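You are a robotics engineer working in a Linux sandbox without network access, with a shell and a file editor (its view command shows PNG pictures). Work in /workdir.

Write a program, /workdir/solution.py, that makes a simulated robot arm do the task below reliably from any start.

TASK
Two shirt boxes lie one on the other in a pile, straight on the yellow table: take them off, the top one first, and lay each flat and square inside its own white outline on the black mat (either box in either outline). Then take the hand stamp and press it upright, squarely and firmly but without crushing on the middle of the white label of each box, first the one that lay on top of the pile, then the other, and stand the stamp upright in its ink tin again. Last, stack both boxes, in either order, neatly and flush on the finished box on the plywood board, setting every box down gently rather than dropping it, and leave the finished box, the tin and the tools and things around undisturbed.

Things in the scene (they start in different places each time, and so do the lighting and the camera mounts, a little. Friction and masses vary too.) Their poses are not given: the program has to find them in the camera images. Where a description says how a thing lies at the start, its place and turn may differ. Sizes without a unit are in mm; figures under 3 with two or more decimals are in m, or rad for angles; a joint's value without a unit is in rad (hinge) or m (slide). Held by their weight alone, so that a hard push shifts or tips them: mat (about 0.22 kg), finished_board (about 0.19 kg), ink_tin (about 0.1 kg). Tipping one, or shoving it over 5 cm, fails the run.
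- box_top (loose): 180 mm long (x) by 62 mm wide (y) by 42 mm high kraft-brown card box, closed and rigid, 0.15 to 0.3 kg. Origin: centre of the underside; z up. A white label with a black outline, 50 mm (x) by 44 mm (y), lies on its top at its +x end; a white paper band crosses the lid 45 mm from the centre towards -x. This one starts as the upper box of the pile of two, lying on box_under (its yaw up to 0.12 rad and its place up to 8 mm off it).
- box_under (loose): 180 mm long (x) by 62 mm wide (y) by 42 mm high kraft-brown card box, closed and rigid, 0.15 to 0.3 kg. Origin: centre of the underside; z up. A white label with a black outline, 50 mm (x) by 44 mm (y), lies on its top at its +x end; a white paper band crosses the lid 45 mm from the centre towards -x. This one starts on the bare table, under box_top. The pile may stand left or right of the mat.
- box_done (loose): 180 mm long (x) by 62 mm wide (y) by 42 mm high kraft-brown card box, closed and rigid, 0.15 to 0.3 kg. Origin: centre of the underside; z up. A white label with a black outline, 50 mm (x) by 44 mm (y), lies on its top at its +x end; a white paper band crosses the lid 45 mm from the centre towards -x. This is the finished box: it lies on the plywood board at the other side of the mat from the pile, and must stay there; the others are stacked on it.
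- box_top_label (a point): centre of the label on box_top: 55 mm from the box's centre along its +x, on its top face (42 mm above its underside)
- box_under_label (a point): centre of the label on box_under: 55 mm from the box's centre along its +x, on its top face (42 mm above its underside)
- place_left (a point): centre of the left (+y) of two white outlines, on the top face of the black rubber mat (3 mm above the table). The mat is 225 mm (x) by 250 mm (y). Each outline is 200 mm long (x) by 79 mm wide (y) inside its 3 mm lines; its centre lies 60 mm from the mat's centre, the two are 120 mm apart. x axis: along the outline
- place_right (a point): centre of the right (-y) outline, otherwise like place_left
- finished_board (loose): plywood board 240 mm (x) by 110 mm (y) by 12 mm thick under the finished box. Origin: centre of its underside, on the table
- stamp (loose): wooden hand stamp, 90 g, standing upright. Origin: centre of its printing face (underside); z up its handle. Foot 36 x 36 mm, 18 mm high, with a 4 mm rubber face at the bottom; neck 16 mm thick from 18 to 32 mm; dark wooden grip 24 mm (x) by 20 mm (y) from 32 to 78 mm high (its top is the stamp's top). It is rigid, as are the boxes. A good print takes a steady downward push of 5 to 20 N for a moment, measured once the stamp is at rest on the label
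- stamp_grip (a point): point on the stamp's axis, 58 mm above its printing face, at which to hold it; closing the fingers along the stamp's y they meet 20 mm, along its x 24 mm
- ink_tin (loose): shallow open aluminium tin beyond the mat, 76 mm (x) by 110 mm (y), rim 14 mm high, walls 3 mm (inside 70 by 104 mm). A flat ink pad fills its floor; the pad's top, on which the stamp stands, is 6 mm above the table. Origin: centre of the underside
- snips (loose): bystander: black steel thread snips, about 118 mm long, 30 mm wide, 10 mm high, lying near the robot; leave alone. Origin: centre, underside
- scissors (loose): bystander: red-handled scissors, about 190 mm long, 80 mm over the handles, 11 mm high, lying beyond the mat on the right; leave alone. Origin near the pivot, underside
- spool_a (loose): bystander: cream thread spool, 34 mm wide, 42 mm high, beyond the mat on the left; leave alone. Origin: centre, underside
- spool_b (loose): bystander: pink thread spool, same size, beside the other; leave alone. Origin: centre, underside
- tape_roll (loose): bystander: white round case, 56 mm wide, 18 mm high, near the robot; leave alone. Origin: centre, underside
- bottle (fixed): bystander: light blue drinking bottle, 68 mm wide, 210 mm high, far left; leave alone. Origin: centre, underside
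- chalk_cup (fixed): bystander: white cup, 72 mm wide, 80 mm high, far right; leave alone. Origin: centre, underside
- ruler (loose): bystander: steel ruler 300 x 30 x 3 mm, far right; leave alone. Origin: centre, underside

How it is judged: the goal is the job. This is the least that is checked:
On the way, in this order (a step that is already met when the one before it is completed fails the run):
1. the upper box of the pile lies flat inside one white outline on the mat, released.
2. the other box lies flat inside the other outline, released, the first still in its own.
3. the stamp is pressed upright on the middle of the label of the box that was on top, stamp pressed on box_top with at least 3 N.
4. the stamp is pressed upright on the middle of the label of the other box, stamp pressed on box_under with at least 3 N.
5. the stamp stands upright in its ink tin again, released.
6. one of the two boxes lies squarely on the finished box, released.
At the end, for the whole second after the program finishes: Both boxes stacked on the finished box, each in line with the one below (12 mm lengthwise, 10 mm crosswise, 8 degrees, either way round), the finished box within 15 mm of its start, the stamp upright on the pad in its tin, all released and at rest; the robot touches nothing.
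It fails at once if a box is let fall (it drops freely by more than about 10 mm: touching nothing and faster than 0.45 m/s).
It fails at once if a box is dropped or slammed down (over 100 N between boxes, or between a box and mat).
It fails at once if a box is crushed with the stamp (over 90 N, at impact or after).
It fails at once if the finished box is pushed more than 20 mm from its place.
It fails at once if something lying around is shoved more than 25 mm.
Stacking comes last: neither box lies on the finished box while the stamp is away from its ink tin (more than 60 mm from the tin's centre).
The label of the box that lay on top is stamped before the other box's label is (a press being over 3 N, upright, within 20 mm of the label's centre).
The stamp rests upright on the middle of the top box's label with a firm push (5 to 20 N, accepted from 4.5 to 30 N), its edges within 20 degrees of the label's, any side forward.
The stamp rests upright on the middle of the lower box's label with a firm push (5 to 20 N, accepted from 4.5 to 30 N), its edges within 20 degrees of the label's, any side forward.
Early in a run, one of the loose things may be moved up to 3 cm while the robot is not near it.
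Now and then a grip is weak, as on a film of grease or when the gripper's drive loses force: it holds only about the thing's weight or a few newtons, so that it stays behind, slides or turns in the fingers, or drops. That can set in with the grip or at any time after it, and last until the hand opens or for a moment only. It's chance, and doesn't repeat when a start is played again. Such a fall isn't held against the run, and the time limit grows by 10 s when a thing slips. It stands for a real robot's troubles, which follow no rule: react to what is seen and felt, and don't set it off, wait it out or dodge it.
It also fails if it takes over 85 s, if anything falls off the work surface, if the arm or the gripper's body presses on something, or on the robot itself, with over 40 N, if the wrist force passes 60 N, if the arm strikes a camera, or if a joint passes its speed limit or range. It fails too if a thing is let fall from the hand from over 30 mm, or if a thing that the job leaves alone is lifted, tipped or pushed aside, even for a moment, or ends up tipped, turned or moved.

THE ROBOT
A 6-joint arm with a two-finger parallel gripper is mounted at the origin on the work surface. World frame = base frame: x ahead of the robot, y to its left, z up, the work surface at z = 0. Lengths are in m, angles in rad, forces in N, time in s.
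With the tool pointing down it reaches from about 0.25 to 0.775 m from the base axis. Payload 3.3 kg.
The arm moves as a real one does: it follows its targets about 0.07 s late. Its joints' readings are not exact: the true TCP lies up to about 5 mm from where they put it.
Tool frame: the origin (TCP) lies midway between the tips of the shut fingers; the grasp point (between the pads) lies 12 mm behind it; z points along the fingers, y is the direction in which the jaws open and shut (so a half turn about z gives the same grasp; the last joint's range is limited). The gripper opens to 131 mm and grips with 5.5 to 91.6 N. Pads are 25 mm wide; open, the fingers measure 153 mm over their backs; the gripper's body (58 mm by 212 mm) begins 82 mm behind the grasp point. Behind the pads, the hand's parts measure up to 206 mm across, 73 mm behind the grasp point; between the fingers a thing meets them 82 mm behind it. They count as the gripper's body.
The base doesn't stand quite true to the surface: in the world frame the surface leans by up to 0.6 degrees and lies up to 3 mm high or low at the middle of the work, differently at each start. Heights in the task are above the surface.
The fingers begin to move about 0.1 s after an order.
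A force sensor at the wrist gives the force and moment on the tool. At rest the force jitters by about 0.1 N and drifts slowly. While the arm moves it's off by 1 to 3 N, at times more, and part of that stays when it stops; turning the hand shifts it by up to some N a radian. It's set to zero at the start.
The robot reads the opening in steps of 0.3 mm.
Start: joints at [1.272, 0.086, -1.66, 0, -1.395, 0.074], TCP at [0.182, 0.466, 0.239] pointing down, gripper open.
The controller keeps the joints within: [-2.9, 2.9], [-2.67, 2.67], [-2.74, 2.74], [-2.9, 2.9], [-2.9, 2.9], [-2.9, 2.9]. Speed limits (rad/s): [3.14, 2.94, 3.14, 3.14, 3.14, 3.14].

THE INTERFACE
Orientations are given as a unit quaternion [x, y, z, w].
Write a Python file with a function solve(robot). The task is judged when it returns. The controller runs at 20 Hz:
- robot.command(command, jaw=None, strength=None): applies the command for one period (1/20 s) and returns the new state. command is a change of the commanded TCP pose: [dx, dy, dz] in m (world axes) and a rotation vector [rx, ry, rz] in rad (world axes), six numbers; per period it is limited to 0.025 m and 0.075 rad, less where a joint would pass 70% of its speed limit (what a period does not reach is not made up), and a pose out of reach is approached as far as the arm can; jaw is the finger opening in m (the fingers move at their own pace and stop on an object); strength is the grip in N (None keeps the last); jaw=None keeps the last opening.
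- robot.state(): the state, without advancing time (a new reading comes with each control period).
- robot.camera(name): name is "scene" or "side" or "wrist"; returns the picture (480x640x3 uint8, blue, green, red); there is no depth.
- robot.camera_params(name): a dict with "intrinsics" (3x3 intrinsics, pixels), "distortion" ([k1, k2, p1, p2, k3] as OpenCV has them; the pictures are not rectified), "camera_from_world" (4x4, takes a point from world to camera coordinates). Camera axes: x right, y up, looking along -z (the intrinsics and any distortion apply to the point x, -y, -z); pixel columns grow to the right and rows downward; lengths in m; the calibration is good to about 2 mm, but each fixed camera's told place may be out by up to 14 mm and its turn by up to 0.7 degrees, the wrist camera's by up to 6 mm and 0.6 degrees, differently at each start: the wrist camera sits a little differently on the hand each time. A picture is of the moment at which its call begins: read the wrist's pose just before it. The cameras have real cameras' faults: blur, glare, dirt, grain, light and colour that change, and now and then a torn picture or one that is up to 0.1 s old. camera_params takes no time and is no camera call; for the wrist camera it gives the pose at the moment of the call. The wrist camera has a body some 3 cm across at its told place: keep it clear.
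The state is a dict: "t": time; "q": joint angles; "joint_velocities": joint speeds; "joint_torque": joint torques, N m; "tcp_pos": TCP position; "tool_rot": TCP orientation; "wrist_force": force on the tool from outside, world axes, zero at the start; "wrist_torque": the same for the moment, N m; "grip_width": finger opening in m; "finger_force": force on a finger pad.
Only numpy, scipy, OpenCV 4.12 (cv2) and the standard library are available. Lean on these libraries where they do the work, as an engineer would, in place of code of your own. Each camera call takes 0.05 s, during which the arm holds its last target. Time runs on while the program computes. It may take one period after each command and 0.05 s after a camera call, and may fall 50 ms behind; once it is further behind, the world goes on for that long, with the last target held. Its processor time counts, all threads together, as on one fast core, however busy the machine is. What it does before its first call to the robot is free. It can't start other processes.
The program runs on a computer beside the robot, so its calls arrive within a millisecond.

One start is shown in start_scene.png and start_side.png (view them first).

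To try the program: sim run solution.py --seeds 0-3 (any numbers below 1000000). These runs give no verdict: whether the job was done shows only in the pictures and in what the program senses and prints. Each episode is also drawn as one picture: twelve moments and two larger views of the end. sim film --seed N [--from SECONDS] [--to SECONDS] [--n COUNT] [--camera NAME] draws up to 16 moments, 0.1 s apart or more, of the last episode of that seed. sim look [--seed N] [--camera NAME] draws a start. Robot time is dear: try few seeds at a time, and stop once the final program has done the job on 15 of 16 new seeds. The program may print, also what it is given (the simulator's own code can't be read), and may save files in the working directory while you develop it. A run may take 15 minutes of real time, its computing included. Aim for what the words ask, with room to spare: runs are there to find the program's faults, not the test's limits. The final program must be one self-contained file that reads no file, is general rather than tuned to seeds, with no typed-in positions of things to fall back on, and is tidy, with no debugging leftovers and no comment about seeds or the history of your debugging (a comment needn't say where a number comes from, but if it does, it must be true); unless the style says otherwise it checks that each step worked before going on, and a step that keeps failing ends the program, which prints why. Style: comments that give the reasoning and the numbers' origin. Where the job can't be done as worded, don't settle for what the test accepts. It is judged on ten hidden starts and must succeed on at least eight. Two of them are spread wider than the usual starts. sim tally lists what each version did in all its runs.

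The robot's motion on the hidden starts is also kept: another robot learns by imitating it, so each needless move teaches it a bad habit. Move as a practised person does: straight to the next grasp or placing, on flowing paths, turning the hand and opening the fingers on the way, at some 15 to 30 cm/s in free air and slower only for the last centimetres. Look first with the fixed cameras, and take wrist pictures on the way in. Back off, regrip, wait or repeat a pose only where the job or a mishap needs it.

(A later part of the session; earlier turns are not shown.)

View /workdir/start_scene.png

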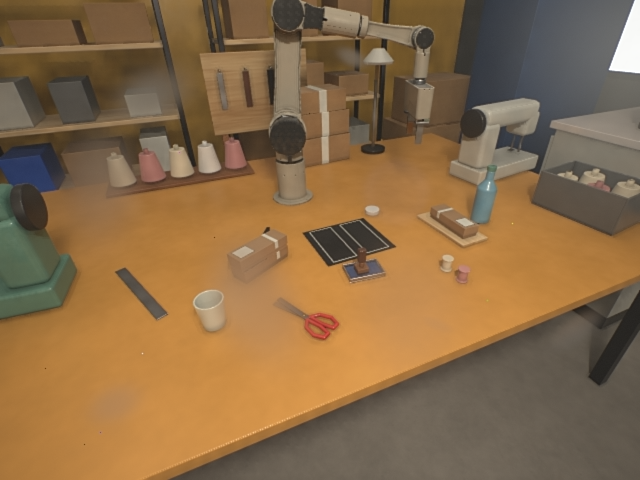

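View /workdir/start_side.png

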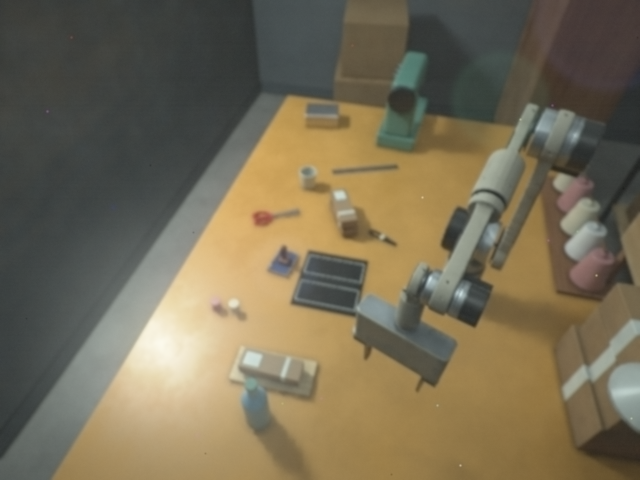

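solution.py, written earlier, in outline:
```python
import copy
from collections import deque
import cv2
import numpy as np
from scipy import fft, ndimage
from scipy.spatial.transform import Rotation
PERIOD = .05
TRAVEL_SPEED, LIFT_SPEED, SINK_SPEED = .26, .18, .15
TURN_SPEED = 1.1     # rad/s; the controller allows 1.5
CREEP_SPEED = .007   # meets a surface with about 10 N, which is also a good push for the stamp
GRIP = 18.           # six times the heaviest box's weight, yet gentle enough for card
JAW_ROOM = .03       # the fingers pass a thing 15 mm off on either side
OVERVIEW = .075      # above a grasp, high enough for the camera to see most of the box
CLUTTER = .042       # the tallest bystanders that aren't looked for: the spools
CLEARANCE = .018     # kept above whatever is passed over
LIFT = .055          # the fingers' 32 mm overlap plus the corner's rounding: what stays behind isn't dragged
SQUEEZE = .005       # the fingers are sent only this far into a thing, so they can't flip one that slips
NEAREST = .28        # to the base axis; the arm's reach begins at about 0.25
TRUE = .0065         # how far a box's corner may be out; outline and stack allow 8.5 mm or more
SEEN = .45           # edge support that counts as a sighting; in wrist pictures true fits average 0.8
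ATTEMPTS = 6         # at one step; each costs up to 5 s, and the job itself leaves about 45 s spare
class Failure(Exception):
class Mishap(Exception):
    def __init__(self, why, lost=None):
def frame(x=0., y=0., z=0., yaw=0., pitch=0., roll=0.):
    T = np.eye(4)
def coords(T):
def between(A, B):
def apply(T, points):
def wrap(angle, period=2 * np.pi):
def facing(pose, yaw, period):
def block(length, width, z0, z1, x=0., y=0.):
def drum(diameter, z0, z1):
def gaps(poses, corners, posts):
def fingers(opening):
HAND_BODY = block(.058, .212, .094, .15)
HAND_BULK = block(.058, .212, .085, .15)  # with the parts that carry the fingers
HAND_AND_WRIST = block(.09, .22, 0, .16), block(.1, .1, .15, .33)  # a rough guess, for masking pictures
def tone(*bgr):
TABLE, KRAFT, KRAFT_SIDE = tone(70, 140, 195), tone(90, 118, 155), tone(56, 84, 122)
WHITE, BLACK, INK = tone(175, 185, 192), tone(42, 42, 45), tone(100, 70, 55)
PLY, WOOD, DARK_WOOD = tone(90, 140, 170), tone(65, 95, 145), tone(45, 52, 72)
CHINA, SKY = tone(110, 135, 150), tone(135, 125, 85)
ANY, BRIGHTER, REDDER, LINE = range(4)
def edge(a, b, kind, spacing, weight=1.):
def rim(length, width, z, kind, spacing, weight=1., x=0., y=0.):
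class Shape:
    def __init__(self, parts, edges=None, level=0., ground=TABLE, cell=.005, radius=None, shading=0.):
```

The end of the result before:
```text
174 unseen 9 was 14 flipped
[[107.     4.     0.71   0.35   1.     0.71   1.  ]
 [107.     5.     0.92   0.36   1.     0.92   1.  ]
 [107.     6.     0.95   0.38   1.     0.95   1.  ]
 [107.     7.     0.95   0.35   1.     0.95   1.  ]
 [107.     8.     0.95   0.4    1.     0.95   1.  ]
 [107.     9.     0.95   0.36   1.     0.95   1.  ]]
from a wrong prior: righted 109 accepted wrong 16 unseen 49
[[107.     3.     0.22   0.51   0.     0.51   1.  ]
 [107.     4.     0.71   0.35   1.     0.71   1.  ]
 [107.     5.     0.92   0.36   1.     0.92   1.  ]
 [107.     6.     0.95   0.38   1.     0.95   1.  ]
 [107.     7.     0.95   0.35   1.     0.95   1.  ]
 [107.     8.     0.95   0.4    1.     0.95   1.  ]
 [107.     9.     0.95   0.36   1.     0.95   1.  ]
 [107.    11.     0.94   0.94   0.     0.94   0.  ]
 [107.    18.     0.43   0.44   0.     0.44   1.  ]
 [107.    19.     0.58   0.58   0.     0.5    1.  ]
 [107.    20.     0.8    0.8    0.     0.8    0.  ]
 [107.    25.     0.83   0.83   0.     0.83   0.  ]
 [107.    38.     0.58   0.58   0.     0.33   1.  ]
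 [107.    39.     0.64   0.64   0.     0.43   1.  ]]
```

```bash
cd /workdir && awk 'length>120' solution.py; wc -l solution.py; python -c "import solution" ; sim run solution.py --seeds 108-115 2>&1 | tail -150
```

```text
1144 solution.py
seed 108: ran (39.86 s, 0.51 s of it while the program computed)
  peaks (forces smoothed over 0.04 s; joint_speed as a share of its limit): {'wrist_N': 17.38, 'joint_speed': 0.34}
  printed:
    8.9 s: the top box lies on the mat, within 1.8 mm
    14.6 s: the lower box lies on the mat, within 1.6 mm
    20.1 s: the top box is stamped with 15.6 N
    23.4 s: the lower box is stamped with 9.9 N
    26.5 s: the stamp stands in its tin
    31.7 s: the top box lies on the finished box, within 2.3 mm
    37.9 s: the lower box lies on the top box, within 1.5 mm
seed 109: ran (40.73 s, 0.33 s of it while the program computed)
  peaks (forces smoothed over 0.04 s; joint_speed as a share of its limit): {'wrist_N': 16.54, 'joint_speed': 0.4}
  printed:
    7.6 s: the top box lies on the mat, within 2.5 mm
    14.5 s: the lower box lies on the mat, within 1.3 mm
    20.5 s: the top box is stamped with 13.8 N
    22.9 s: the lower box is stamped with 14.1 N
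    26.3 s: the stamp stands in its tin
    31.3 s: the top box lies on the finished box, within 0.8 mm
    38.7 s: the lower box lies on the top box, within 1.2 mm
seed 110: ran (36.79 s, 0.54 s of it while the program computed)
  peaks (forces smoothed over 0.04 s; joint_speed as a share of its limit): {'wrist_N': 11.7, 'joint_speed': 0.31}
  printed:
    7.3 s: the top box lies on the mat, within 1.1 mm
    14.0 s: the lower box lies on the mat, within 0.8 mm
    18.7 s: the top box is stamped with 10.7 N
    21.1 s: the lower box is stamped with 11.4 N
    23.9 s: the stamp stands in its tin
    28.5 s: the top box lies on the finished box, within 0.2 mm
    34.8 s: the lower box lies on the top box, within 0.4 mm
seed 111: ran (36.48 s, 0.53 s of it while the program computed)
  peaks (forces smoothed over 0.04 s; joint_speed as a share of its limit): {'wrist_N': 16.92, 'joint_speed': 0.6}
  printed:
    7.2 s: the top box lies on the mat, within 1.9 mm
    13.1 s: the lower box lies on the mat, within 1.4 mm
    18.5 s: the top box is stamped with 16.0 N
    21.0 s: the lower box is stamped with 9.2 N
    24.2 s: the stamp stands in its tin
    28.8 s: the top box lies on the finished box, within 0.7 mm
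    34.5 s: the lower box lies on the top box, within 0.3 mm
seed 112: ran (40.29 s, 0.59 s of it while the program computed)
  peaks (forces smoothed over 0.04 s; joint_speed as a share of its limit): {'wrist_N': 15.73, 'joint_speed': 0.36}
  printed:
    8.1 s: the top box lies on the mat, within 1.5 mm
    15.2 s: the lower box lies on the mat, within 1.7 mm
    21.0 s: the top box is stamped with 15.1 N
    24.1 s: the lower box is stamped with 12.5 N
    27.7 s: the stamp stands in its tin
    32.2 s: the top box lies on the finished box, within 0.4 mm
    38.3 s: the lower box lies on the top box, within 0.7 mm
seed 113: ran (38.83 s, 0.68 s of it while the program computed)
  peaks (forces smoothed over 0.04 s; joint_speed as a share of its limit): {'wrist_N': 11.2, 'joint_speed': 0.56}
  printed:
    8.8 s: the top box lies on the mat, within 2.7 mm
    14.7 s: the lower box lies on the mat, within 1.0 mm
    20.2 s: the top box is stamped with 11.4 N
    22.9 s: the lower box is stamped with 11.9 N
    26.5 s: the stamp stands in its tin
    30.8 s: the top box lies on the finished box, within 1.1 mm
    36.8 s: the lower box lies on the top box, within 0.5 mm
seed 114: ran (38.03 s, 0.23 s of it while the program computed)
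  peaks (forces smoothed over 0.04 s; joint_speed as a share of its limit): {'wrist_N': 22.89, 'joint_speed': 0.28}
  printed:
    6.2 s: the top box lies on the mat, within 1.0 mm
    11.9 s: the lower box lies on the mat, within 0.2 mm
    15.9 s: the stamp gave way in the fingers on the top box
    18.8 s: the top box is stamped with 11.4 N
    21.4 s: the lower box is stamped with 11.2 N
    24.3 s: the stamp stands in its tin
    29.3 s: the top box lies on the finished box, within 0.2 mm
    36.0 s: the lower box lies on the top box, within 0.5 mm
seed 115: ran (38.6 s, 0.45 s of it while the program computed)
  peaks (forces smoothed over 0.04 s; joint_speed as a share of its limit): {'wrist_N': 16.03, 'joint_speed': 0.34}
  printed:
    8.8 s: the top box lies on the mat, within 0.7 mm
    14.3 s: the lower box lies on the mat, within 0.6 mm
    19.3 s: the top box is stamped with 10.9 N
    21.9 s: the lower box is stamped with 10.3 N
    25.1 s: the stamp stands in its tin
    29.8 s: the top box lies on the finished box, within 0.6 mm
    36.6 s: the lower box lies on the top box, within 0.1 mm
seed 108 drawn, picture: /workdir/pics/film_85_108.png
seed 109 drawn, picture: /workdir/pics/film_85_109.png
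seed 110 drawn, picture: /workdir/pics/film_85_110.png
seed 111 drawn, picture: /workdir/pics/film_85_111.png
seed 112 drawn, picture: /workdir/pics/film_85_112.png
seed 113 drawn, picture: /workdir/pics/film_85_113.png
seed 114 drawn, picture: /workdir/pics/film_85_114.png
seed 115 drawn, picture: /workdir/pics/film_85_115.png
8 run
```

View /workdir/pics/film_85_114.png

```bash
cd /workdir && sim film --seed 109 --from 19.5 --to 23.2 --n 12 --camera wrist; cat solution.py
```

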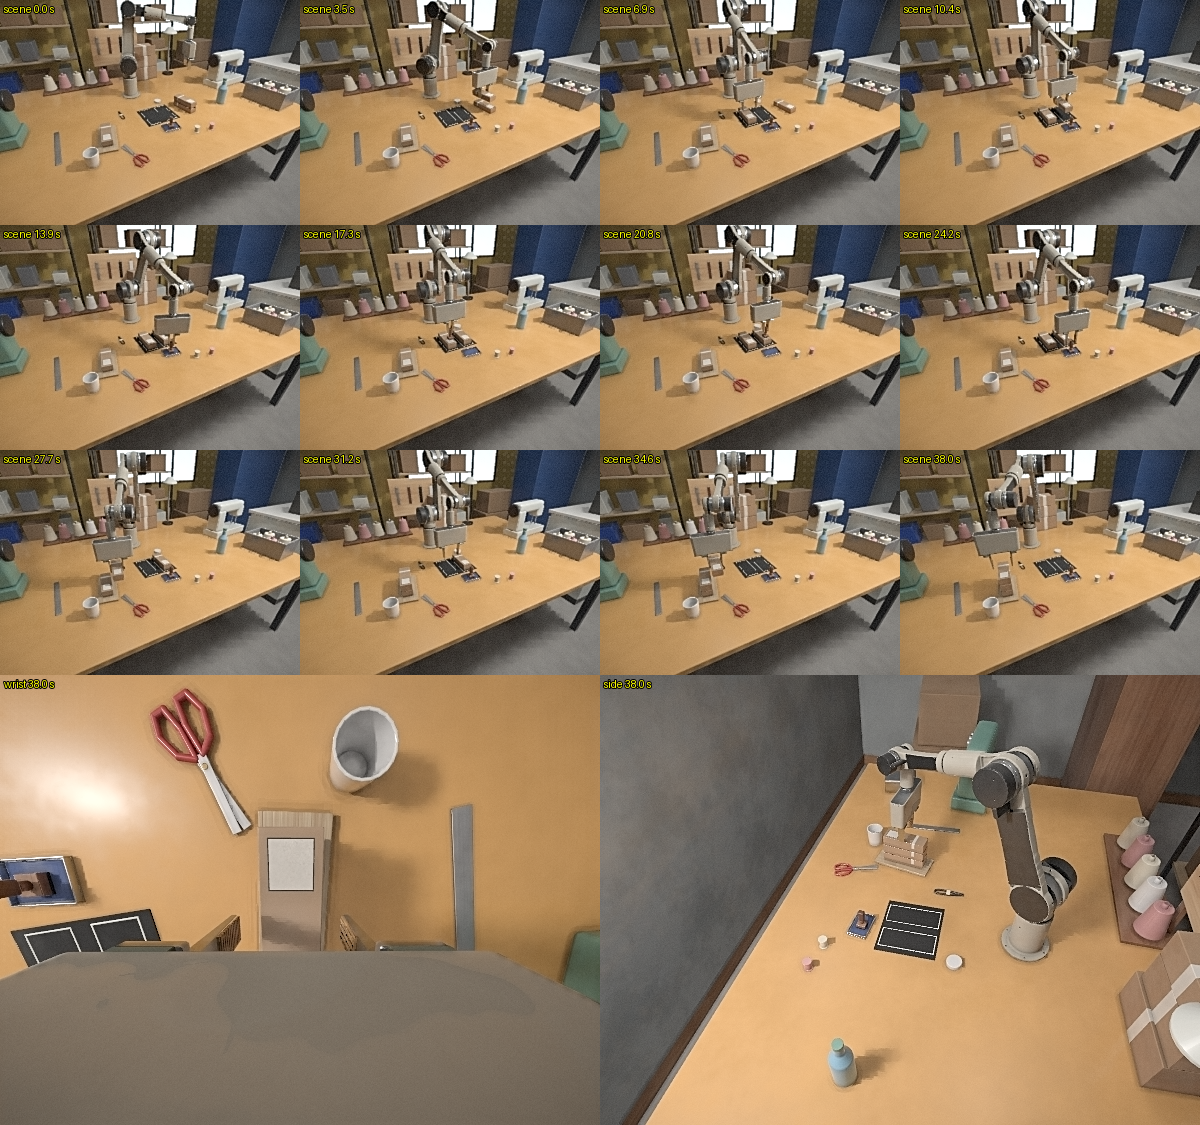

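```text
picture: /workdir/pics/part_3_109.png
"""Lay two shirt boxes out on the mat, stamp their labels, and stack them on the finished box.

Seeing: the two fixed cameras give a rough layout (1 to 2 cm) by matching drawn templates. Wrist
pictures taken on the way in refine each target to a millimetre or two by fitting its edges. The
load is measured by the same camera as the place it goes to, so the camera's errors mostly cancel.
Moving: a lead point runs along straight pieces and the hand follows a running mean of it, which
rounds the corners and lets a goal be corrected without stopping.
Touching: arm and boxes are so stiff that a contact gives 1 to 2.5 N per mm/s of speed (measured),
so the last millimetres are crept, and the wrist force ends the move.

Lengths are in m. Poses are 4x4 matrices; the hand's frame is the tool's with z up, not down.
Sizes of things and of the gripper are the task's, unless a comment says otherwise. Scores, supports
and pixel spans have no exact source: they were chosen on recorded camera pictures.
"""
import copy
from collections import deque

import cv2
import numpy as np
from scipy import fft, ndimage
from scipy.spatial.transform import Rotation

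cv2.setNumThreads(1)  # all threads' time is counted, so more of them gain nothing

PERIOD = .05
TRAVEL_SPEED, LIFT_SPEED, SINK_SPEED = .26, .18, .15
TURN_SPEED = 1.1     # rad/s; the controller allows 1.5
CREEP_SPEED = .007   # meets a surface with about 10 N, which is also a good push for the stamp
GRIP = 18.           # six times the heaviest box's weight, yet gentle enough for card
JAW_ROOM = .03       # the fingers pass a thing 15 mm off on either side
OVERVIEW = .075      # above a grasp, high enough for the camera to see most of the box
CLUTTER = .042       # the tallest bystanders that aren't looked for: the spools
CLEARANCE = .018     # kept above whatever is passed over
LIFT = .055          # the fingers' 32 mm overlap plus the corner's rounding: what stays behind isn't dragged
SQUEEZE = .005       # the fingers are sent only this far into a thing, so they can't flip one that slips
NEAREST = .28        # to the base axis; the arm's reach begins at about 0.25
TRUE = .0065         # how far a box's corner may be out; outline and stack allow 8.5 mm or more
SEEN = .45           # edge support that counts as a sighting; in wrist pictures true fits average 0.8
ATTEMPTS = 6         # at one step; each costs up to 5 s, and the job itself leaves about 45 s spare


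class Failure(Exception):
    """The job can't go on."""


class Mishap(Exception):
    """A step went wrong; it can be tried again, once `lost` (if given) has been found."""

    def __init__(self, why, lost=None):
        super().__init__(why)
        self.lost = lost


# ---------------------------------------------------------------- geometry

def frame(x=0., y=0., z=0., yaw=0., pitch=0., roll=0.):
    T = np.eye(4)
    T[:3, :3] = Rotation.from_euler("ZYX", [yaw, pitch, roll]).as_matrix()
    T[:3, 3] = x, y, z
    return T


def coords(T):
    """The inverse of frame()."""
    return np.r_[T[:3, 3], Rotation.from_matrix(T[:3, :3]).as_euler("ZYX")]


def between(A, B):
    """Pose B as seen from pose A."""
    return np.linalg.inv(A) @ B


def apply(T, points):
    return points @ T[:3, :3].T + T[:3, 3]


def wrap(angle, period=2 * np.pi):
    return (angle + period / 2) % period - period / 2


def facing(pose, yaw, period):
    """The pose, turned about its z by the multiple of `period` that comes nearest to `yaw`."""
    return pose @ frame(yaw=period * round(wrap(yaw - coords(pose)[3]) / period))


def block(length, width, z0, z1, x=0., y=0.):
    """Corners of a cuboid, the top face first."""
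    return np.array([(x + i * length / 2, y + j * width / 2, z) for z in (z1, z0)
                     for i, j in ((1, 1), (-1, 1), (-1, -1), (1, -1))])


def drum(diameter, z0, z1):
    """Corners of a twelve-sided stand-in for a cylinder, the top face first."""
    return np.array([(diameter / 2 * np.cos(a), diameter / 2 * np.sin(a), z) for z in (z1, z0)
                     for a in np.arange(12) * np.pi / 6])


def gaps(poses, corners, posts):
    """Level distance from a cuboid in the hand to each post (x, y, radius, top), for each pose."""
    d = posts[None, :, :2] - poses[:, None, :2]
    d = (d[..., 0] + 1j * d[..., 1]) * np.exp(-1j * poses[:, 3:4])
    d = np.dstack([d.real, d.imag])
    return np.linalg.norm(d - np.clip(d, corners.min(0)[:2], corners.max(0)[:2]), axis=2) - posts[:, 2]


def fingers(opening):
    """The two fingers, each (153 - 131) / 2 = 11 mm thick."""
    return [block(.025, .011, 0, .094, y=side * (opening + .011) / 2) for side in (1, -1)]


HAND_BODY = block(.058, .212, .094, .15)
HAND_BULK = block(.058, .212, .085, .15)  # with the parts that carry the fingers
HAND_AND_WRIST = block(.09, .22, 0, .16), block(.1, .1, .15, .33)  # a rough guess, for masking pictures


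# ---------------------------------------------------------------- what things look like

def tone(*bgr):
    """Colours are compared as logarithms, in which exposure and tint are mere offsets."""
    return np.log(np.array(bgr, np.float32) + 12)


# Rough colours, judged from camera pictures; only their differences matter.
TABLE, KRAFT, KRAFT_SIDE = tone(70, 140, 195), tone(90, 118, 155), tone(56, 84, 122)
WHITE, BLACK, INK = tone(175, 185, 192), tone(42, 42, 45), tone(100, 70, 55)
PLY, WOOD, DARK_WOOD = tone(90, 140, 170), tone(65, 95, 145), tone(45, 52, 72)
CHINA, SKY = tone(110, 135, 150), tone(135, 125, 85)

# Kinds of edge: any change of colour, brighter or redder on its left (seen from above), a white line.
ANY, BRIGHTER, REDDER, LINE = range(4)


def edge(a, b, kind, spacing, weight=1.):
    """Sample points along an edge, as rows of place (3), direction (3), kind and weight."""
    a, b = np.array(a, float), np.array(b, float)
    length = np.linalg.norm(b - a)
    return np.array([[*p, *(b - a) / length, kind, weight]
                     for p in np.linspace(a, b, round(length / spacing) + 2)[1:-1]])


def rim(length, width, z, kind, spacing, weight=1., x=0., y=0.):
    """The edges of a level rectangle, with its inside on their left."""
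    c = block(length, width, z, z, x, y)[:4]
    return np.vstack([edge(c[i - 1], c[i], kind, spacing, weight) for i in range(4)])


class Shape:
    """Parts (corners, top colour, side colour; lowest first) to search for, and edges to fit.

    Pictures are compared on the plane at `level`, in cells of size `cell`, out to `radius`.
    `ground` is the colour around the thing, None if that isn't known. `shading` is the share of the
    brightness that is ignored in favour of hue, because it depends on where the light comes from.
    """

    def __init__(self, parts, edges=None, level=0., ground=TABLE, cell=.005, radius=None, shading=0.):
        self.parts, self.edges, self.level, self.ground = parts, edges, level, ground
        self.cell, self.shading = cell, shading
        self.radius = radius or np.linalg.norm(parts[0][0][0, :2]) + .03


# The label's white (48 x 42 mm inside its black line) and the band's width (12 mm) are measured
# in wrist pictures. From aside a box's outline is easily confused with its foot, so it counts half.
BOX_PARTS = [(block(.18, .062, 0, .042), KRAFT, KRAFT_SIDE),
             (block(.048, .042, .042, .042, x=.055), WHITE, WHITE),
             (block(.012, .062, .042, .042, x=-.045), WHITE, WHITE)]
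PAPER_EDGES = np.vstack([rim(.048, .042, .042, BRIGHTER, .004, x=.055),
                         edge((-.039, -.031, .042), (-.039, .031, .042), BRIGHTER, .004),
                         edge((-.051, .031, .042), (-.051, -.031, .042), BRIGHTER, .004)])
BOX_EDGES = np.vstack([PAPER_EDGES, rim(.18, .062, .042, ANY, .007, .5)])
HELD_BOX_EDGES = np.vstack([PAPER_EDGES, rim(.18, .062, .042, ANY, .004)])
PILE_PARTS = [(block(.18, .062, -.042, .042), KRAFT, KRAFT_SIDE)] + BOX_PARTS[1:]
BOARD_PARTS = [(block(.24, .11, -.012, 0), PLY, PLY)] + BOX_PARTS
BOX, ON_TABLE, ON_MAT, ON_PILE, ON_BOARD = (
    Shape(parts, BOX_EDGES, .042, ground, shading=.3) for parts, ground in
    ((BOX_PARTS, None), (BOX_PARTS, TABLE), (BOX_PARTS, BLACK), (PILE_PARTS, TABLE), (BOARD_PARTS, TABLE)))
LABEL, ON_PAD = frame(.055, 0, .042), frame(z=.006)  # the stamp's places on a box and in the tin
LID = np.array([(x, y, .042) for x in np.linspace(-.09, .09, 10) for y in np.linspace(-.031, .031, 4)])

# Drawing swells a polygon by about half a cell, so small parts are listed 1 to 4 mm undersize.
MAT = Shape([(block(.225, .25, 0, 0), BLACK, BLACK)]
            + [(block(length, width, 0, 0, y=y), colour, colour) for y in (-.06, .06)
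               for length, width, colour in ((.204, .083, WHITE), (.198, .077, BLACK))],
            np.vstack([rim(.203, .082, 0, LINE, .008, y=y) for y in (-.06, .06)]))
TIN = Shape([(block(.076, .11, 0, .014), WHITE, KRAFT), (block(.068, .102, .014, .014), INK, INK)],
            rim(.073, .107, .014, LINE, .005), .014, cell=.004)
STAMP_PARTS = [(block(.035, .035, 0, .018), WOOD, WOOD - .4),
               (block(.02, .018, .032, .078), DARK_WOOD, DARK_WOOD)]
IN_TIN = Shape(STAMP_PARTS, rim(.036, .036, .018, REDDER, .003), .018, INK, .002)
# Against a label, foot top and foot wall are both dark: the outline is taken halfway up, and clockwise.
ON_LABEL = Shape([(block(.047, .041, 0, 0), WHITE, WHITE)] + STAMP_PARTS,
                 rim(-.036, .036, .01, BRIGHTER, .003), .018, KRAFT, .002)
FOOT_FRONT = edge((.018, .016, .004), (.018, -.016, .004), BRIGHTER, .0015)  # against the label

# Round things are shaded too unevenly to be matched by brightness.
CUP = Shape([(drum(.072, 0, .08), CHINA, CHINA)], level=.04, radius=.16, shading=1)
BOTTLE = Shape([(drum(.068, 0, .15), SKY, SKY)], level=.06, radius=.25, shading=1)


def finger_edges(opening):
    """The open fingers' outline for the wrist camera (fitted to pictures): tip, pad's rear, back."""
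    edges = []
    for side in (1, -1):
        y = side * opening / 2
        edges += [edge((-.0125, y, .002), (.0125, y, .002), ANY, .002),
                  edge((-.0125, y, .002), (-.0125, y, .022), ANY, .002),
                  edge((.0125, y + side * .004, .002), (.0125, y + side * .0085, .062), ANY, .004)]
    return np.vstack(edges)


# ---------------------------------------------------------------- finding things in pictures

class View:
    """A camera's geometry, its picture (if one was taken), and which pixels can be used."""

    def __init__(self, params, image=None, hand=None):
        self.K, self.distortion = params["intrinsics"], params["distortion"]
        self.T = np.diag([1., -1, -1, 1]) @ params["camera_from_world"]
        self.image = None if image is None else cv2.GaussianBlur(image, (3, 3), .6).astype(np.float32)
        self.clear = np.ones((480, 640), np.uint8)
        self.hand = hand
        self.rewind, self.interval = np.eye(4), PERIOD  # takes the hand back by `interval` seconds

    def project(self, points):
        """Like cv2.projectPoints for these cameras (k1 and k2 only), without its costly Jacobian."""
        p = apply(self.T, points)
        n = p[..., :2] / np.maximum(p[..., 2:], .01)
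        if self.distortion.any():
            r2 = (n * n).sum(-1, keepdims=True)
            n = n * (1 + r2 * (self.distortion[0] + r2 * self.distortion[1]))
        return n * self.K.diagonal()[:2] + self.K[:2, 2]

    def behind(self, *solids):
        """A copy of the view in which whatever these convex solids cover counts as unseen."""
        view = copy.copy(self)
        view.clear = self.clear.copy()
        for corners in solids:
            hull = cv2.convexHull(self.project(corners).round().astype(np.int32))
            cv2.fillConvexPoly(view.clear, hull, 0)
            cv2.polylines(view.clear, [hull], True, 0, 4)
        return view

    def colours(self, pixels):
        return cv2.remap(self.image, pixels.astype(np.float32), None, cv2.INTER_LINEAR)

    def sees(self, pixels):
        return cv2.remap(self.clear, pixels.astype(np.float32), None, cv2.INTER_NEAREST)

    def share(self, shape, pose):
        """The share of a thing's edges that is in sight."""
        return self.sees(self.project(apply(pose, shape.edges[None, :, :3]))).mean()


def template(shape, pose, eye, cell, n):
    """Colours and mask (n x n cells) of a shape seen from `eye` and laid onto its level."""
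    level = pose[2, 3] + shape.level
    canvas = np.empty((2 * n, 2 * n, 3), np.float32)
    canvas[:] = shape.parts[0][1] if shape.ground is None else shape.ground
    mask = np.zeros((2 * n, 2 * n), np.uint8)
    for index, (corners, top, side) in enumerate(shape.parts):
        p = apply(pose, corners)
        p = eye[:2] + (p[:, :2] - eye[:2]) * (eye[2] - level) / (eye[2] - p[:, 2:])
        p = (((p - pose[:2, 3]) * 2 / cell + n + .5) * 16).astype(np.int32)
        hull = cv2.convexHull(p)
        cv2.fillConvexPoly(canvas, hull, side.tolist(), shift=4)
        cv2.fillConvexPoly(canvas, p[:len(p) // 2], top.tolist(), shift=4)
        cv2.fillConvexPoly(mask, hull, 1, shift=4)
        if index == 0 and shape.ground is not None:
            cv2.polylines(mask, [hull], True, 1, 9, shift=4)  # takes in two cells of the ground
    if shape.ground is None:  # or the unknown ground would bleed in
        mask = cv2.erode(mask, np.ones((5, 5), np.uint8))
    canvas = cv2.resize(canvas, (n, n), interpolation=cv2.INTER_AREA)
    return cv2.GaussianBlur(canvas, (3, 3), .7), np.ascontiguousarray(mask[::2, ::2])


def search(views, shape, centre, reach, yaws, cell=None, share=.4):
    """Score (at most 1) and pose of the best match to a level shape within `reach` of `centre`.

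    The score is the normalised correlation over the cells that are both in the template and in
    sight, less if these are under `share` of the template. cv2.matchTemplate can't mask the picture,
    so the sums come from Fourier transforms.
    """
    cell = cell or shape.cell
    window = np.arange(-int(reach / cell), int(reach / cell) + 1)
    n = 2 * fft.next_fast_len(int((reach + shape.radius) / cell) + 1, real=True)
    axis = (np.arange(n) - n // 2) * cell
    plane = np.dstack([*np.meshgrid(axis, axis), np.full((n, n), shape.level)]) + centre

    def spectra(colours, mask):
        c = (colours - np.float32(cv2.mean(colours, mask)[:3])).transpose(2, 0, 1) * mask
        c -= shape.shading * c.mean(0)
        return fft.rfft2(np.concatenate([mask[None], (c * c).sum(0)[None], c]))

    pictures = []
    for view in views:
        pixels = view.project(plane)
        pictures.append((spectra(np.log(view.colours(pixels) + 12), view.sees(pixels)),
                         np.linalg.inv(view.T)[:3, 3]))
    matches = []
    for yaw in yaws:
        total = 0.
        for P, eye in pictures:
            colours, mask = template(shape, frame(*centre, yaw), eye, cell, n)
            T = spectra(colours, mask).conj()
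            sums = fft.irfft2(np.concatenate([P * T[0], T[1:] * P[0], (P[2:] * T[2:]).sum(0)[None]]))
< truncated lines 306-861 >
... None if sure else via)
            if sure and margin is None:
                arm.route.append((goal, SINK_SPEED))
            elif sure:
                slow = goal + [0, 0, margin + CREEP_SPEED * arm.LAG, 0, 0, 0]
                if arm.route or arm.lead[2] > slow[2]:
                    arm.route.append((slow, SINK_SPEED))
                arm.route.append((goal - [0, 0, .01, 0, 0, 0], CREEP_SPEED))
            return goal

        if np.linalg.norm((goal_of() - arm.hand)[:2, 3]) < .01:  # no travel, so nothing can be dragged
            self.lift_to = 0.
        goal = plan(None)
        while True:
            if not self.held and arm.hand[2, 3] > self.clear_at:
                arm.jaw = (.026 if target is self.stamp else .062) + JAW_ROOM
            self.step()
            offset = arm.hand[:3, 3] - goal[:3]
            distance = np.linalg.norm(offset[:2])
            if sure and distance < .015 and arm.trail[-1][2] <= arm.trail[0][2]:
                # The sensor wanders by up to 1.5 N while creeping and by several N while travelling.
                rest, creeping = np.median(arm.loads), margin and arm.speed < .015 and offset[2] < .012
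                if arm.load - rest > (2.5 if creeping else 8):
                    arm.halt()
                    return rest
                # The fingers take 0.25 s to reach a thing, time enough for the last 4 mm.
                if arm.idle or margin is None and not arm.route and np.linalg.norm(offset) < .004:
                    return None

            # Pictures: from 20 or 25 cm out until two agree, then one from above, where blur and age harm least.
            since, last_look = arm.state["t"] - looked_at, distance < .012 and not had_last_look
            if distance > (.25 if target is self.done else .2) or since < .14 or self.lift_to:
                continue
            wanted = not sure or last_look or stacking and since > .29
            visible = wanted and self.share(target) > (.12 if distance < .03 and target.sightings else .27)
            if visible or last_look and self.held or not sure and arm.idle:
                view = self.picture()
                had_last_look |= last_look
                if self.held and (self.held is not self.stamp or last_look and target is not self.tin):
                    self.check_grip(view)
                confirmed = self.sight(target, view) if visible else None
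                looked_at = arm.state["t"]
                # Open fingers must not sink on a thing that isn't seen; a load may hide its place.
                if sure and not stacking and (confirmed is False or not confirmed and not self.held):
                    sure = False
                    if np.allclose(arm.lead[:2], goal[:2]):  # already sinking
                        arm.halt()
                sure = sure or bool(confirmed)
                misses += not sure and arm.idle
                if misses > 3:
                    raise Mishap(f"the {target.name} is not where it was last seen", target)
                goal = plan(goal)

    # -- handling

    def grasp_pose(self, thing, heading, place=None):
        if thing is self.stamp:  # the grasp point, 12 mm behind the tips, on the stamp's at 58 mm
            return facing(thing.pose, heading, np.pi / 2) @ frame(z=.046)
        # The tips stay 11 mm above a box's underside, or 22 mm if it fell, perhaps beside the 18 mm
        # tape case. It is held at its middle unless the hand or a finger would then come within 15 mm
        # of something, here or at the place it goes to.
        spots = [facing(thing.pose, heading, np.pi)]
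        if place is not None:
            spots.append(facing(place, coords(self.mat.pose)[3], np.pi))
        shifts = sorted(np.linspace(-.07, .07, 15), key=lambda x: max(-x, 2 * x))  # back keeps it in view
        options = [frame(x, 0, .022 if thing.fallen else .011) for x in shifts]
        posts, room = self.obstacles(thing), .015
        for spot in spots:
            poses = np.c_[(spot @ options)[:, :3, 3], np.full(len(options), coords(spot)[3])]
            for part in [HAND_BULK] + fingers(.062 + JAW_ROOM):
                tall = posts[posts[:, 3] > poses[0, 2] + part[:, 2].min() - .003]
                room = np.minimum(room, gaps(poses, part, tall).min(1, initial=1))
        return spots[0] @ options[room.argmax()]

    def heading(self, thing):
        """The hand's yaw for a grasp: near the mat's, which keeps the camera ahead and turns short."""
        mat_yaw = coords(self.mat.pose)[3]
        if thing is self.stamp:
            return coords(facing(thing.pose, mat_yaw, np.pi / 2))[3]
        return coords(facing(thing.pose, mat_yaw + np.arctan2(thing.pose[1, 3], thing.pose[0, 3]) / 3, np.pi))[3]

    def pick(self, thing, place=None):
        """Grip a thing, unless it is held already, and measure how it sits in the fingers."""
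        if self.held is thing:
            return
        arm, heading = self.arm, self.heading(thing)
        goal = self.grasp_pose(thing, heading, place)
        height = .06 if thing is self.stamp else OVERVIEW
        if arm.opening > self.grip_width and (abs(goal - arm.hand)[:3, 3] < [.008, .008, .025]).all():
            arm.route = [(coords(goal), SINK_SPEED)]  # just let go: the fingers are still around it
            while not arm.idle:
                arm.step()
        elif self.approach(thing, lambda: self.grasp_pose(thing, heading, place), height) is not None:
            raise Mishap(f"the fingers met something on the way down to the {thing.name}", thing)

        low, high = (.017, .027) if thing is self.stamp else (.058, .066)  # around 20 or 24 mm, and 62 mm
        wide, arm.jaw = arm.jaw, low - .002
        # Held off its middle, a box tries to turn between the pads.
        arm.strength = GRIP * max(1, abs(between(arm.hand, thing.pose)[0, 3]) / .025)
        for _ in range(20):
            opening = arm.opening
            arm.step()
            if arm.state["finger_force"] > 2 and opening - arm.opening < .0005:
                break
        if not low < arm.opening < high:
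            arm.jaw = wide
            raise Mishap(f"the fingers closed to {arm.opening * 1000:.0f} mm on the {thing.name}", thing)
        arm.jaw = arm.opening - SQUEEZE

        # The pads have centred and squared the thing; a box is near enough to measure the rest.
        view = self.picture()
        if thing is self.stamp:
            thing.pose = facing(thing.pose, heading, np.pi / 2)
        x, _, z, yaw, pitch, _ = coords(between(view.hand, thing.pose))
        self.grip = frame(x, 0, z, np.pi * round(yaw / np.pi), pitch)
        if thing is not self.stamp:
            support, pose = fit_close(view, view.hand @ self.grip, thing.height is not None)
            if support > .35:
                self.grip = between(view.hand, pose)
        self.rest = view.hand @ self.grip
        if thing.shape is ON_PILE:
            self.under.pose, thing.shape = self.rest @ frame(z=-.042), BOX
        for shape, height in ((ON_TABLE, 0.), (IN_TIN, .006)):
            if thing.shape is shape:
                self.table_points.append(self.rest[:3, 3] - [0, 0, height])
        if thing.shape is IN_TIN:  # the grip's height rests on the tin's, so that must stay as it is
            self.tin.put(self.tin.pose)
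        self.held, self.grip_width, self.slipped = thing, arm.opening, False
        self.lift_to = view.hand[2, 3] + LIFT

    def touch_down(self, target, offset, shape):
        """Set the load on `offset` from the target, where it looks like `shape`; returns the force before contact."""
        period = np.pi / 2 if self.held is self.stamp else np.pi
        heading = coords(self.mat.pose)[3] + coords(self.grip)[3]

        def goal():
            place = target.pose @ offset
            if target is self.done:  # seen only from aside, where its height errs by up to 5 mm
                place[2, 3] = (place[2, 3] + 2 * (self.table_height(*place[:2, 3]) + .054)) / 3
            return facing(place, heading, period) @ np.linalg.inv(self.grip)

        # The margins cover how early a contact comes: up to about 3 mm, measured.
        rest = self.approach(target, goal, CLEARANCE, .0045 if target is self.done else .0035)
        early = self.arm.hand[2, 3] - goal()[2, 3]
        if early > .007 and self.held is self.stamp:
            self.slipped = True
        elif early > .007:  # never let go in the air: has the box slid down, or is something in the way?
            self.check_grip(self.picture())
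            if self.arm.hand[2, 3] - goal()[2, 3] > .007:
                raise Mishap(f"the {self.held.name} met something {early * 1000:.0f} mm too high")
        self.rest, self.held.shape = frame(*coords(self.arm.hand @ self.grip)[:4]), shape
        if self.held is self.stamp:
            self.rest[2, 3] = (target.pose @ offset)[2, 3]
        return rest

    def release(self):
        """Open the fingers; returns as soon as they are off the thing, which stays where it was set down."""
        arm, thing = self.arm, self.held
        arm.jaw, self.held, self.shaken = self.grip_width + JAW_ROOM, None, False
        thing.fallen = thing.tilted = False
        thing.put(self.rest)
        self.clear_at = apply(self.rest, thing.shape.parts[-1][0])[:, 2].max()
        for _ in range(20):
            arm.step()
            if arm.opening > self.grip_width + .003:
                return
        raise Failure("the fingers do not open")

    def misplacement(self, box, place):
        """How far the worst corner of a box is from where it would be at `place`, either way round."""
        error = between(facing(place, coords(box.pose)[3], np.pi), box.pose)
        if not box.sightings or box.tilted or abs(error[2, 3]) > .012:
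            return np.inf
        return abs(apply(error, LID) - LID)[:, :2].max()

    def say(self, text):
        print(f"{self.arm.state['t']:.1f} s: {text}")

    # -- the steps

    def lay(self, box, target, offset):
        """Move a box to `offset` from the target, unless it lies there already."""
        if self.held is None and self.misplacement(box, target.pose @ offset) < TRUE:
            return
        self.pick(box, target.pose @ offset)
        self.touch_down(target, offset, ON_MAT if target is self.mat else BOX)
        self.release()

        # While the fingers open, one still picture shows how the box has come to lie.
        view = self.picture()
        support, pose = fit_close(view, box.pose, True)
        if support < .35:
            raise Mishap(f"the {box.name} is not where it was set down", box)
        box.put(pose)
        if target is self.mat:
            self.table_points.append(pose[:3, 3] - [0, 0, .003])
            support, pose = fit(self.unhidden(view, target), MAT.edges, target.pose, [.003, .003, .003, .02, 0, 0])
            x, y, _, yaw, _, _ = coords(pose if support > .7 else target.pose)
            target.put(frame(x, y, box.height, yaw))
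        if target is self.mat and box is self.under:  # has its neighbour been moved meanwhile?
            support, pose = self.measure(self.top, view)
            if support > .6 and np.linalg.norm((pose - self.top.pose)[:2, 3]) > .006:
                self.top.put(pose)
        error = self.misplacement(box, target.pose @ offset)
        if error >= TRUE:
            raise Mishap(f"the {box.name} does not lie true")
        self.say(f"the {box.name} lies on the {target.name}, within {error * 1000:.1f} mm")

    def press(self, box):
        """Stamp a label: a push of 5 to 20 N, aimed at 9 to 17 N and held for 0.6 s."""
        arm = self.arm
        self.pick(self.stamp)
        rest = self.touch_down(box, LABEL, ON_LABEL)
        contact, steady = arm.sent[2], 0
        while rest is not None and not self.slipped:
            self.step()
            push, depth = arm.load - rest, contact - arm.lead[2]
            # The joints' friction holds the force of the contact; leaning on adds only 2 N per mm.
            trim = .0002 if push < 9 and depth < .003 else -.0002 if push > 17 and depth > -.005 else 0
            arm.lead = arm.lead - [0, 0, trim, 0, 0, 0]
            steady = steady + 1 if 6.5 < push < 18.5 else 0  # 1.5 N inside the task's range
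            if steady >= 12:
                self.say(f"the {box.name} is stamped with {push:.1f} N")
                self.lift_to = contact + LIFT
                return
            if not steady and arm.idle:
                break
            self.slipped = push < 2
        # The stamp stands on the label, so it can be let go and gripped afresh.
        self.release()
        raise Mishap(f"the stamp gave way in the fingers on the {box.name}")

    def put_stamp_back(self):
        stamp = self.stamp
        if self.held or stamp.shape is not IN_TIN or not stamp.sightings:
            self.pick(stamp)
            self.touch_down(self.tin, ON_PAD, IN_TIN)
            self.release()
        # See on the way to the first box that it has stayed upright.
        self.arm.route = self.route_over(coords(self.grasp_pose(self.top, self.heading(self.top))), OVERVIEW)
        while self.arm.hand[2, 3] < self.clear_at:
            self.step()
        if not any(self.sight(stamp, self.picture()) for _ in range(3)):
            raise Mishap("the stamp does not stand in its tin", stamp)
        self.say("the stamp stands in its tin")

    def withdraw(self):
        arm = self.arm
        arm.route = [(np.r_[arm.lead[:2], max(arm.lead[2], self.clear_at + CLEARANCE), arm.lead[3:]], LIFT_SPEED)]
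        while not arm.idle:
            arm.step()

    def persist(self, step, *args):
        """Do a step, trying again after each mishap from the state that it left."""
        lost = None
        for attempt in range(ATTEMPTS):
            try:
                if lost:
                    self.find(lost, .03 * ((attempt - 1) % 3))
                return step(*args)
            except Mishap as mishap:
                self.say(mishap)
                lost, why, self.shaken = mishap.lost, mishap, True
        raise Failure(f"{ATTEMPTS} tries at one step failed; last, {why}")

    def run(self):
        self.persist(self.survey)
        # The top box goes to the far outline and is stacked first, so no box passes over the other.
        far, near = frame(y=-.06 * self.pile_side), frame(y=.06 * self.pile_side)
        self.persist(self.lay, self.top, self.mat, far)
        self.persist(self.lay, self.under, self.mat, near)
        self.persist(self.lay, self.top, self.mat, far)  # does nothing unless it has been moved
        self.persist(self.press, self.top)
        self.persist(self.press, self.under)
        self.persist(self.put_stamp_back)
        self.persist(self.lay, self.top, self.done, frame(z=.042))
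        self.persist(self.lay, self.under, self.top, frame(z=.042))
        self.withdraw()


def solve(robot):
    try:
        Job(robot).run()
    except Failure as why:
        print("Stopped:", why)
```

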